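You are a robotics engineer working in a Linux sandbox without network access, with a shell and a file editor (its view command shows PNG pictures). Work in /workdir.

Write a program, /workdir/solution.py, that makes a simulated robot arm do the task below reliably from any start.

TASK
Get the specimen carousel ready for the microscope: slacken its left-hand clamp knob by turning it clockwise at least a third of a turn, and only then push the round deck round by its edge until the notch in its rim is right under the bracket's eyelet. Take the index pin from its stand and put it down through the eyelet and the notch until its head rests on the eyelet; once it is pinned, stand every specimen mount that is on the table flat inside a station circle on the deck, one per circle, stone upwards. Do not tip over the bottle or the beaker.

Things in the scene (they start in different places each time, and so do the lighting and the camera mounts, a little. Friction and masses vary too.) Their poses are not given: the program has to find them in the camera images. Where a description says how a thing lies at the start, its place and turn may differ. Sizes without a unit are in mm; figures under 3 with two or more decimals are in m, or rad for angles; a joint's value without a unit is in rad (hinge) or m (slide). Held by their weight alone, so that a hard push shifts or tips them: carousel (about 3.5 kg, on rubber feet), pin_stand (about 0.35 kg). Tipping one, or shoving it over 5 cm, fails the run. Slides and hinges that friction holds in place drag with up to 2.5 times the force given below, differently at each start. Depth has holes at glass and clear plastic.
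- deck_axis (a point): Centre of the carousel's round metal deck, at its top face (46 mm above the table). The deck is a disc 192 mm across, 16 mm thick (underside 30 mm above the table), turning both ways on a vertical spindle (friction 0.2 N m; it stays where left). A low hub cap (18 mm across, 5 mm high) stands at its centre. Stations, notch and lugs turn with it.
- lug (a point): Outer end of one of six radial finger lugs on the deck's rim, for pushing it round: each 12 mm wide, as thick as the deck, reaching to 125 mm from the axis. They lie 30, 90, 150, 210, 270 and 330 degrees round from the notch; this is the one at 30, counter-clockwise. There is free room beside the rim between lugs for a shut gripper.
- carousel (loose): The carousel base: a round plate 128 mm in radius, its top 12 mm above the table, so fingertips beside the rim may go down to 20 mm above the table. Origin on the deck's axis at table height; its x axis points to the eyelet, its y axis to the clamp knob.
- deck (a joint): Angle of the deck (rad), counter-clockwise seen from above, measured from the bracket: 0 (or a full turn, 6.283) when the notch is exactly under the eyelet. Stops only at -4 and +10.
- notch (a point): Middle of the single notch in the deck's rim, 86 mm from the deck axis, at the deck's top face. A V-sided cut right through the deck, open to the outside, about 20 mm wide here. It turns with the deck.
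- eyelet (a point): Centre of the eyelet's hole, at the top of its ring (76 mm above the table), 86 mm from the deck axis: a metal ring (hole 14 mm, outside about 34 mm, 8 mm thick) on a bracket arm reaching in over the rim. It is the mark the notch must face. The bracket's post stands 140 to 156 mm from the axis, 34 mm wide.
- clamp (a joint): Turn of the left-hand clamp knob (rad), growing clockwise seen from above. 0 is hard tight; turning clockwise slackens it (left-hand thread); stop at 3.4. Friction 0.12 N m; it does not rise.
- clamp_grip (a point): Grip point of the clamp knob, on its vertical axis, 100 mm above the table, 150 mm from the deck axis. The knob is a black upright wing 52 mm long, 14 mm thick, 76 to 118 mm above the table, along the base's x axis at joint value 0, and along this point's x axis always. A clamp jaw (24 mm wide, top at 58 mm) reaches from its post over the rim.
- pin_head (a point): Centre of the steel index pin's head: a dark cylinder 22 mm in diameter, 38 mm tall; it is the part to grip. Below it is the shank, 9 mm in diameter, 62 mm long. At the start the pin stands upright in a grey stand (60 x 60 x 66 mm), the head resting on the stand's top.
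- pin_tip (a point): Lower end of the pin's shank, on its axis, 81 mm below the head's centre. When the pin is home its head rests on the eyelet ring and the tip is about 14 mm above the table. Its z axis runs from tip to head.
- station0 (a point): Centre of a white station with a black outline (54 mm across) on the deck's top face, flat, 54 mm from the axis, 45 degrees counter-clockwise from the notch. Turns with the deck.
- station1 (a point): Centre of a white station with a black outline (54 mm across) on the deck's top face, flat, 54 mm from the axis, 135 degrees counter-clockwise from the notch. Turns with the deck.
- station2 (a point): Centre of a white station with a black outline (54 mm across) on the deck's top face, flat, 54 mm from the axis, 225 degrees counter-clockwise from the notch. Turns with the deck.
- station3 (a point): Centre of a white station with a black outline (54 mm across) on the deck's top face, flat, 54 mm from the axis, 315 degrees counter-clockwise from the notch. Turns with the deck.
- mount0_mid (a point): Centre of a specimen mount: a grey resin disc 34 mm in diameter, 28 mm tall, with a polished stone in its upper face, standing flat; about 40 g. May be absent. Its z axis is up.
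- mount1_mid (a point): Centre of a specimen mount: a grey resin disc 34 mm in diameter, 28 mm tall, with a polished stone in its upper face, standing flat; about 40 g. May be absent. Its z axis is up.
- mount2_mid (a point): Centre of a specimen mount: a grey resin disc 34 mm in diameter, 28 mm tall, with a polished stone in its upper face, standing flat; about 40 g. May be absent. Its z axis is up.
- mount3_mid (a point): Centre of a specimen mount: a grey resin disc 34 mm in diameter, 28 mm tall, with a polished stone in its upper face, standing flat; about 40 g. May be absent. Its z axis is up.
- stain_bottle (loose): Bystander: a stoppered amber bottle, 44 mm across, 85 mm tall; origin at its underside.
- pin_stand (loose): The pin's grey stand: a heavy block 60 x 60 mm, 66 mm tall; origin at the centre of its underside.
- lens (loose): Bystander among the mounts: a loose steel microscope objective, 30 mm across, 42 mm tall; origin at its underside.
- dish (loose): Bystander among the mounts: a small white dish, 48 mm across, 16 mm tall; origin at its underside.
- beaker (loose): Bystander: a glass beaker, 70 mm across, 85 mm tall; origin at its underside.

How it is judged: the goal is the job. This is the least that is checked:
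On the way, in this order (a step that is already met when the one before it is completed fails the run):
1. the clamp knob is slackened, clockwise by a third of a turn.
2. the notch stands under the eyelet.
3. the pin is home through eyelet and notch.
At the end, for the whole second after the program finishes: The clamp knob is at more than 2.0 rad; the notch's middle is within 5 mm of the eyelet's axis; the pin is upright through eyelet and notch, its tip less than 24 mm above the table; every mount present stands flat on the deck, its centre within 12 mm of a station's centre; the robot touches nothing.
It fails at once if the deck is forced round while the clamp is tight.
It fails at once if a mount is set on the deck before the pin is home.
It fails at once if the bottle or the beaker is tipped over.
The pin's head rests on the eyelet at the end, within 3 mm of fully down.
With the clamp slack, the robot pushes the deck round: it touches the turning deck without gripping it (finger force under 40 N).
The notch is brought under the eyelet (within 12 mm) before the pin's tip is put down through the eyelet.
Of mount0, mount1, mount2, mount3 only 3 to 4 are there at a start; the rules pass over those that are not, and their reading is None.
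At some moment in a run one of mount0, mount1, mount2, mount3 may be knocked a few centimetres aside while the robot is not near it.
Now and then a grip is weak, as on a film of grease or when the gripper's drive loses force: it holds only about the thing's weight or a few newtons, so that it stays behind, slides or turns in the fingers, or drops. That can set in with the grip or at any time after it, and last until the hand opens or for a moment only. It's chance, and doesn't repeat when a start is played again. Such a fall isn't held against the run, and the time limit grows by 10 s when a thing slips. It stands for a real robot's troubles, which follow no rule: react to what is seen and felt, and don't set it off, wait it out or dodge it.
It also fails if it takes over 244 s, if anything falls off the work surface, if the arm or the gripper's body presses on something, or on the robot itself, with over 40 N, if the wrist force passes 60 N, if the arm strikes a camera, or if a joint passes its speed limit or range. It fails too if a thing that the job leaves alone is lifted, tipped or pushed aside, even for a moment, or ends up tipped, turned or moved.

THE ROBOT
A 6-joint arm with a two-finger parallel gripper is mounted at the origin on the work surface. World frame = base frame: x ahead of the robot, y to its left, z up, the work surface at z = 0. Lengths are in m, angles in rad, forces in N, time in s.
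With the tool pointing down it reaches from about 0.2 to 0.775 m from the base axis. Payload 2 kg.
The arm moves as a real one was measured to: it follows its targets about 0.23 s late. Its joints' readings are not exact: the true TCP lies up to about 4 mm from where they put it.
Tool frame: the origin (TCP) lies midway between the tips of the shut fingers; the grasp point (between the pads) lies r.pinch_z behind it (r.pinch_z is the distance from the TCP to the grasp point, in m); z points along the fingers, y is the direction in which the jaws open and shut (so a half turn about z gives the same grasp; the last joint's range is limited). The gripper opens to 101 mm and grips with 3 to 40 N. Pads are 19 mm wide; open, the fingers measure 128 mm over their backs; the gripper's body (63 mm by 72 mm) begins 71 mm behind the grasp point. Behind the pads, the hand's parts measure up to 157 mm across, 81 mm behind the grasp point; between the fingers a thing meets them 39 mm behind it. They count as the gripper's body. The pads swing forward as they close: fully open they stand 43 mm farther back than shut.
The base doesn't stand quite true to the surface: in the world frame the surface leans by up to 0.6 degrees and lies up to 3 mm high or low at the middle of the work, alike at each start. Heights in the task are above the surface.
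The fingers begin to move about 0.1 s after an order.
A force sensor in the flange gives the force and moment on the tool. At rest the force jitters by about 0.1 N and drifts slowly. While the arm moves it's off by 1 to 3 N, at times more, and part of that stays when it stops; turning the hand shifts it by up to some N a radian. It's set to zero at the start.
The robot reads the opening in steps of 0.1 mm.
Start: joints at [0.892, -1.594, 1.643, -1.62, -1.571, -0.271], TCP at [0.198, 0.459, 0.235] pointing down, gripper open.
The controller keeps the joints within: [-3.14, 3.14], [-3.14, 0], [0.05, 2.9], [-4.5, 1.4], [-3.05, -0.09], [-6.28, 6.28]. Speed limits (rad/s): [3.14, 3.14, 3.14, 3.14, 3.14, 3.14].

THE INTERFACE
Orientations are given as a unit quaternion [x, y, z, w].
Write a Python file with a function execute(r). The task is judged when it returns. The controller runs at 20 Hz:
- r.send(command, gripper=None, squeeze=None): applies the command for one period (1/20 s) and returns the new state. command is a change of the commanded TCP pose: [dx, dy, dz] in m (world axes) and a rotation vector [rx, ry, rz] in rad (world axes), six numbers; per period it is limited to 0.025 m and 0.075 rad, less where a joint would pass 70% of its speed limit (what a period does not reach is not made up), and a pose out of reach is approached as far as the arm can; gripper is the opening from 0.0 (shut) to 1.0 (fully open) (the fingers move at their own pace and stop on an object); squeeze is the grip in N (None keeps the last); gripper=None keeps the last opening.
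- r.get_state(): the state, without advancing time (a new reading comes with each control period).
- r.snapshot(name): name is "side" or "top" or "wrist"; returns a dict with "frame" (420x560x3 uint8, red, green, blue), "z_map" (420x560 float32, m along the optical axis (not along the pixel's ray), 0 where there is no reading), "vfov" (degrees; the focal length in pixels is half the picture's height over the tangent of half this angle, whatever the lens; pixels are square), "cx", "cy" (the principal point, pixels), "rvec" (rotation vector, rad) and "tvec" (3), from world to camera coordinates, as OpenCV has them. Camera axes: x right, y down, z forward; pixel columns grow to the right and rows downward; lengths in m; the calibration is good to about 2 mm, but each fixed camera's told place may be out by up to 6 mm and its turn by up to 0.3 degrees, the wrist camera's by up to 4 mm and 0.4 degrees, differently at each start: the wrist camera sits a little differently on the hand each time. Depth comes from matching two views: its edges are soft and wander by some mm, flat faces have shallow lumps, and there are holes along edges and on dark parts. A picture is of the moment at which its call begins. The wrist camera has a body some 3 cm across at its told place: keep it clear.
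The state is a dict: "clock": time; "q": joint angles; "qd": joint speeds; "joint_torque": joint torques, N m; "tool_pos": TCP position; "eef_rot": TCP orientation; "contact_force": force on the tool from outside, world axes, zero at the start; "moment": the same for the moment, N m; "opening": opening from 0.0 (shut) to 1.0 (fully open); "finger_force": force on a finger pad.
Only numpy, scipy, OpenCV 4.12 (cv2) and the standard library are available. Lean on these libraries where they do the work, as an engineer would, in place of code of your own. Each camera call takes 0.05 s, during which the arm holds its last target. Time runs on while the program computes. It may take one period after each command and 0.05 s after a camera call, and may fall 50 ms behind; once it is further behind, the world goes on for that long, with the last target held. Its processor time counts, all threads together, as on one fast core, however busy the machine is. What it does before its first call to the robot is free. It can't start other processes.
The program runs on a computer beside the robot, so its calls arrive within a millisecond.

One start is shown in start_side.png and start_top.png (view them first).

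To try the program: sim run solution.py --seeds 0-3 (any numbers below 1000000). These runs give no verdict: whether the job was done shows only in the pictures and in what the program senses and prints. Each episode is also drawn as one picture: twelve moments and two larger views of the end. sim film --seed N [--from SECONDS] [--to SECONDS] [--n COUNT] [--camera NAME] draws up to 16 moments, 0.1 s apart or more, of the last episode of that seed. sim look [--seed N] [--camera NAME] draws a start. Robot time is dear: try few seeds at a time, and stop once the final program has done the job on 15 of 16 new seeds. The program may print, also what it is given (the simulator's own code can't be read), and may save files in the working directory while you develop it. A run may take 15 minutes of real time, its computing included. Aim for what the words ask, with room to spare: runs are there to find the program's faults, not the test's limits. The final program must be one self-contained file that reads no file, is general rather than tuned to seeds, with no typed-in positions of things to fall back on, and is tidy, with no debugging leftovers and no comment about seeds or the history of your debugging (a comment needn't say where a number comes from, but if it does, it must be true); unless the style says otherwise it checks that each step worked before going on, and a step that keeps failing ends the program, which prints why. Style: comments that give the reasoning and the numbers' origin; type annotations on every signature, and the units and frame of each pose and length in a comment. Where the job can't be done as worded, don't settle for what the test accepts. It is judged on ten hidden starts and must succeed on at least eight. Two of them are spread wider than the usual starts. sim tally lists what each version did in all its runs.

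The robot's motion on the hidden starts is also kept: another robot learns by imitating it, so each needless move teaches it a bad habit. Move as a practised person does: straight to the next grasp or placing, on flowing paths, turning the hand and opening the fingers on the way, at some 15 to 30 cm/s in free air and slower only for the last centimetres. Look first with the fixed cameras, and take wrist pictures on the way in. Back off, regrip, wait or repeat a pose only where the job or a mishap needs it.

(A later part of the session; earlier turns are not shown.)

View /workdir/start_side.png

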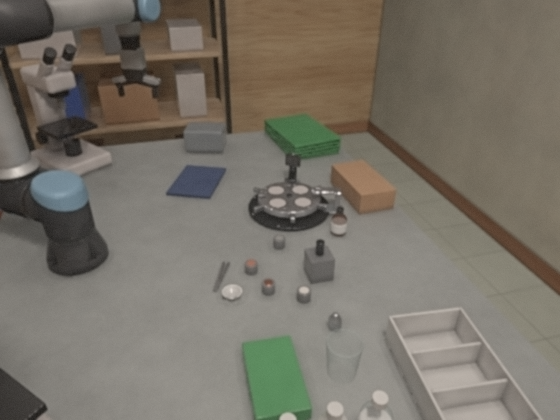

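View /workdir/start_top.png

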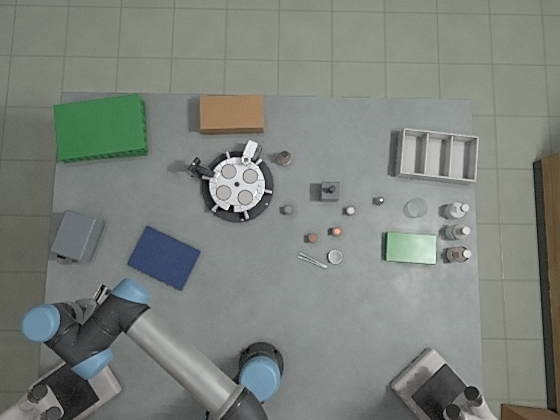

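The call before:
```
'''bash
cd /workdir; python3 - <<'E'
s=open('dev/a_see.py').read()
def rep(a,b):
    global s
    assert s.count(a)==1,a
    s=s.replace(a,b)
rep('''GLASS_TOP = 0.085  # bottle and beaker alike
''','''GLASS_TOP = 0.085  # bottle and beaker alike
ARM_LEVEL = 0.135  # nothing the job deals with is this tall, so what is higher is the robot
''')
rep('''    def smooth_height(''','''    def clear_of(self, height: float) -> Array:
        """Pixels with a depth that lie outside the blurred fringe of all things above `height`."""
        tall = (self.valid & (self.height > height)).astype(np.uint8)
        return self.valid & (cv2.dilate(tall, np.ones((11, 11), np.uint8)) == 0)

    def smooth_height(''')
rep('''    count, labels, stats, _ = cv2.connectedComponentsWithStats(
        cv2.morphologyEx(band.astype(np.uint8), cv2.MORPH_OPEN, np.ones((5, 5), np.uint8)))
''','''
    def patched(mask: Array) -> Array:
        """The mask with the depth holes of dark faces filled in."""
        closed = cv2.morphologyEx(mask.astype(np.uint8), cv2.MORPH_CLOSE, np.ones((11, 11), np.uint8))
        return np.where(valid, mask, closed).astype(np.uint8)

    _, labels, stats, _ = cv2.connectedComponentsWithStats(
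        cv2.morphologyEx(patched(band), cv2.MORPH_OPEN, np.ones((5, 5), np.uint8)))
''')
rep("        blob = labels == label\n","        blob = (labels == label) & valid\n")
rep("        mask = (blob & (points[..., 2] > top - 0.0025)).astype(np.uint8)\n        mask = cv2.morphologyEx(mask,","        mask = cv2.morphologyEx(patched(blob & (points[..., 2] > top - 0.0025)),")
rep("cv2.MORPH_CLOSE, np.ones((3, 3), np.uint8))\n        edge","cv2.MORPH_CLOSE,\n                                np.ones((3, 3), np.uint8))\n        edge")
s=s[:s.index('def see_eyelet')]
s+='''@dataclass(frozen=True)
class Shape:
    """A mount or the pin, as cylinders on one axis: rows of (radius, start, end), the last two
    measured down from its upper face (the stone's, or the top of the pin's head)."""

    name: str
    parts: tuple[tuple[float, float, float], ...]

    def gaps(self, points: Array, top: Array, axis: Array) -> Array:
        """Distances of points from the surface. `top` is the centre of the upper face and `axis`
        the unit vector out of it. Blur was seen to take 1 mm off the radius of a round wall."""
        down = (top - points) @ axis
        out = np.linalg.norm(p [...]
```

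```text
seed 0: stopped at 63.47 s: the program stopped with an error, or used up its computing time (63.47 s, 0.17 s of it while the program computed)
  peaks (forces smoothed over 0.04 s; joint_speed as a share of its limit): {'wrist_N': 18.17, 'joint_speed': 0.41}
  printed:
    Traceback (most recent call last):
      File "/workdir/dev/run.py", line 1506, in execute
        print(n,'end',r.get_state()['clock']); _p.dump((q.D,q.L),open(n,'wb'))
                                               ~~~~~~~^^^^^^^^^^^^^^^^^^^^^^^^
    OSError: [Errno 27] File too large
       deck moved [-1.5     2.5    -5.5565] notch -102.29 1.9167
    knob r 149.3 wing -0.23
       deck moved [-1.     -3.5     1.4892] notch -103.55 8.1667
    push [ 330.      103.5532 -450.    ] 8.1667
       deck moved [ 2.     -0.5    -0.8955] notch -0.29 12.2667
       deck moved [ 0.5     0.     -0.1777] notch -0.29 17.1667
    pin in hand [  0.1729   0.     -27.2996] 0.5122854499394865
    pin down False 0.8479214671210378 [-4.4985 -8.4579  0.2997] 19.1667
    pin seen [0.3425 0.2281 0.6764]
    mount off [ 1.4375 -8.8315] stone 0.156 21.2167
    mount in hand [  0.19     0.     -25.1725] 0.5821112688471574
    placed False (array([-0.3661, -0.2825,  0.9418]), -0.008053341450873901) 26.3667
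    mount off [-0.3077 -6.793 ] stone 0.398 28.5667
    mount in hand [  0.7341   0.     -25.2079] 0.6200851502616751
    placed False (array([-0.2361, -0.1513,  1.119 ]), -0.004760125572942405) 33.9667
    mount off [ 0.0838 -9.7603] stone 0.300 36.7667
    mount in hand [  0.397    0.     -25.0005] 0.6873790810077318
    placed False (array([-0.2347, -0.1858,  0.8169]), -0.015347039639362438) 41.8667
    mount off [ 3.092  -7.3128] stone 0.525 44.4667
    a mount has been knocked aside
       from [0.4545 0.2033] to [0.3864 0.2176 0.0706] 46.2167
    loading a mount: the load slipped out of the fingers
       at 46.8167 [ 0.6351 -0.285   0.036 ]
       fallen [ 0.6358 -0.2867  0.0272] 1815 (array([ 0.6367, -0.2866,  0.029 ]), array([-0.0049, -0.0253,  0.9997])) 48.7167
       contrast 0.527 [-0.0049 -0.0253  0.9997]
    mount off [-0.7814 -0.2508] stone 0.525 49.3667
    mount in hand [  0.5945   0.     -25.5665] 0.6858707334828205
    placed False (array([-0.2336, -0.1739,  0.8015]), -0.011285503764683706) 54.5667
       fallen [0.3873 0.2125 0.0733] 2436 (array([0.3879, 0.213 , 0.0756]), array([-0.0215,  0.0027,  0.9998])) 56.6667
       contrast 0.309 [-0.0215  0.0027  0.9998]
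    mount off [-0.7492 -0.1234] stone 0.296 57.2667
       regrip -0.6108652381980146 0.05 0.011411209856735213
    mount in hand [  1.0373   0.     -25.587 ] 1.1104741156670044
    placed False (array([-0.6452, -0.0925,  0.9982]), 0.004282520110699905) 61.9167
    final 1.079243086798033
    final 2.0244805998257065
    final 1.877782871843534
    final 0.7239601381755092
    Done: clamp slack, deck pinned, every mount in a station.
    /workdir/data/r_15737189332.pkl end 63.4667
seed 1: ran (58.71 s, 0.11 s of it while the program computed)
  peaks (forces smoothed over 0.04 s; joint_speed as a share of its limit): {'wrist_N': 11.1, 'joint_speed': 0.47}
  printed:
       deck moved [ 7.25   -7.75    1.0977] notch 133.59 1.65
    knob r 150.2 wing -0.10
       deck moved [ 0.75   -1.25    0.3511] notch 133.59 8.8
    push [ 150.     -133.5871 -270.    ] 8.8
       deck moved [1.5   0.    0.752] notch -0.29 13.55
       deck moved [ 0.25    0.5    -1.3303] notch -0.29 20.1
    pin in hand [ -0.3028   0.     -27.4562] -0.20275585772346574
    pin down False 0.8224904840290898 [-4.5872  5.1085 -0.4155] 22.15
    pin seen [0.0317 0.1767 0.4617]
    mount off [ 0.5113 -4.8302] stone 0.541 24.95
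    mount in hand [  0.0324   0.     -25.2144] 0.5656807606772533
    placed False (array([-0.1083, -0.4325,  0.6603]), -0.007325597649429878) 30.9
    mount off [ 1.0954 -1.9019] stone 0.280 33.8
    mount in hand [  0.1121   0.     -25.1852] 0.328877118326236
    placed False (array([-0.0356, -0.2006,  0.3683]), -0.009523314333133134) 38.95
    a mount has been knocked aside
       from [ 0.4356 -0.2959] to [ 0.3932 -0.2355  0.0189] 38.95
    mount off [ 3.8145 -9.6109] stone 0.095 41.6
    mount in hand [  0.2001   0.     -25.2696] 0.3823279982762187
    placed False (array([-0.0623, -0.2525,  0.6309]), -0.008490303296164705) 47.25
    mount off [ 1.3221 -5.4663] stone 0.340 50.15
    mount in hand [  0.1221   0.     -25.4275] 0.6334790413556823
    placed False (array([-0.0606, -0.3691,  0.3388]), -0.008556147425545028) 55.65
    final 1.6048656211612204
    final 0.988237230042746
    final 0.8404487545512394
    final 0.7908617397601562
    Done: clamp slack, deck pinned, every mount in a station.
    /workdir/data/r_15737188184.pkl end 57.35
seed 2: ran (54.59 s, 0.29 s of it while the program computed)
  peaks (forces smoothed over 0.04 s; joint_speed as a share of its limit): {'wrist_N': 13.09, 'joint_speed': 0.43}
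  printed:
       deck moved [-5.5     0.5     0.5835] notch -155.34 2.1583
    knob r 150.2 wing -0.18
       deck moved [-0.5    -1.     -0.1484] notch -155.33 7.9583
    push [ 330.      155.3291 -270.    ] 7.9583
       deck moved [ 1.25    0.25   -0.5163] notch -0.29 12.9583
       deck moved [0.5    0.5    0.0709] notch -0.57 18.0083
    pin in hand [ -0.0716   0.     -27.2646] -0.15388528542336746
    pin down False 0.841058085255697 [ 0.0279  0.0594 -0.7925] 20.0083
    pin seen None
    pinning the deck: the pin's head does not rest on the eyelet
       at 20.1583 [0.6314 0.1507 0.089 ]
       fallen [0.631  0.1526 0.1101] 1551 (array([0.6308, 0.1503, 0.1165]), array([-0.0232, -0.0035,  0.9997])) 21.1583
    mount off [ 5.5337 -0.8103] stone 0.519 22.4417
    mount in hand [  0.1421   0.     -25.1154] 0.2373461161795148
    placed False (array([-0.0569, -0.0768,  0.5354]), -0.009071211370194112) 27.4917
    mount off [2.6188 1.1578] stone 0.304 29.9417
    mount in hand [  0.1502   0.     -25.1381] 0.14562787823535067
    placed False (array([-0.0845, -0.1316,  0.7467]), -0.018088494261973842) 35.4417
    mount off [ 1.67   -1.3522] stone 0.370 38.1917
    mount in hand [  0.0639   0.     -25.1154] 0.6326414613963395
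    placed False (array([0.0018, 0.0747, 0.3093]), -0.01640723455175498) 43.0917
    mount off [3.4819 0.6916] stone 0.181 45.6417
    mount in hand [  0.1706   0.     -25.1711] 0.3285756960716613
    placed False (array([-0.0698, -0.0885,  0.4877]), -0.018586245471458897) 50.8417
    final 1.8421370751538721
    final 0.3093915752183199
    final 0.7686354852990495
    final 40.28492100535106
    mount off [-0.3278  1.6486] stone 0.404 53.1417
       regrip -2.220446049250313e-16 0.05 -0.0104721935482801
    Stopped: a mount stands too close to other things to be gripped
    /workdir/data/r_15737191203.pkl end 53.1917
seed 3: ran (23.35 s)
  peaks (forces smoothed over 0.04 s; joint_speed as a share of its limit): {'wrist_N': 9.23, 'joint_speed': 0.39}
  printed:
       deck moved [1.     7.5    1.3254] notch 80.95 1.9
    knob r 149.3 wing -0.12
       deck moved [ 2.     -3.     -0.3024] notch 80.63 7.9
    push [ 210.      -80.6312 -450.    ] 7.9
    turning the deck: the arm did not get where it was sent
       at 12.1 [0.5152 0.1015 0.0336]
       deck moved [-1.    -0.25   0.755] notch -0.29 12.75
    push [ 210.        0.2941 -450.    ] 12.75
    turning the deck: the arm did not get where it was sent
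       at 15.4 [0.4942 0.1263 0.0338]
       deck moved [ 0.     -0.25   -0.0343] notch 0.31 16.05
    push [ 210.       -0.3057 -450.    ] 16.05
    turning the deck: the arm did not get where it was sent
       at 18.75 [0.514  0.1006 0.0341]
       deck moved [0.     0.     0.0373] notch -0.31 19.4
    push [ 210.        0.3093 -450.    ] 19.4
    turning the deck: the arm did not get where it was sent
       at 22.05 [0.4944 0.1262 0.034 ]
    Stopped: turning the deck failed 4 times
    /workdir/data/r_15737304830.pkl end 22.05
seed 0 drawn, picture: /workdir/pics/film_18_0.png
seed 1 drawn, picture: /workdir/pics/film_18_1.png
seed 2 drawn, picture: /workdir/pics/film_18_2.png
seed 3 drawn, picture: /workdir/pics/film_18_3.png
4 run
```

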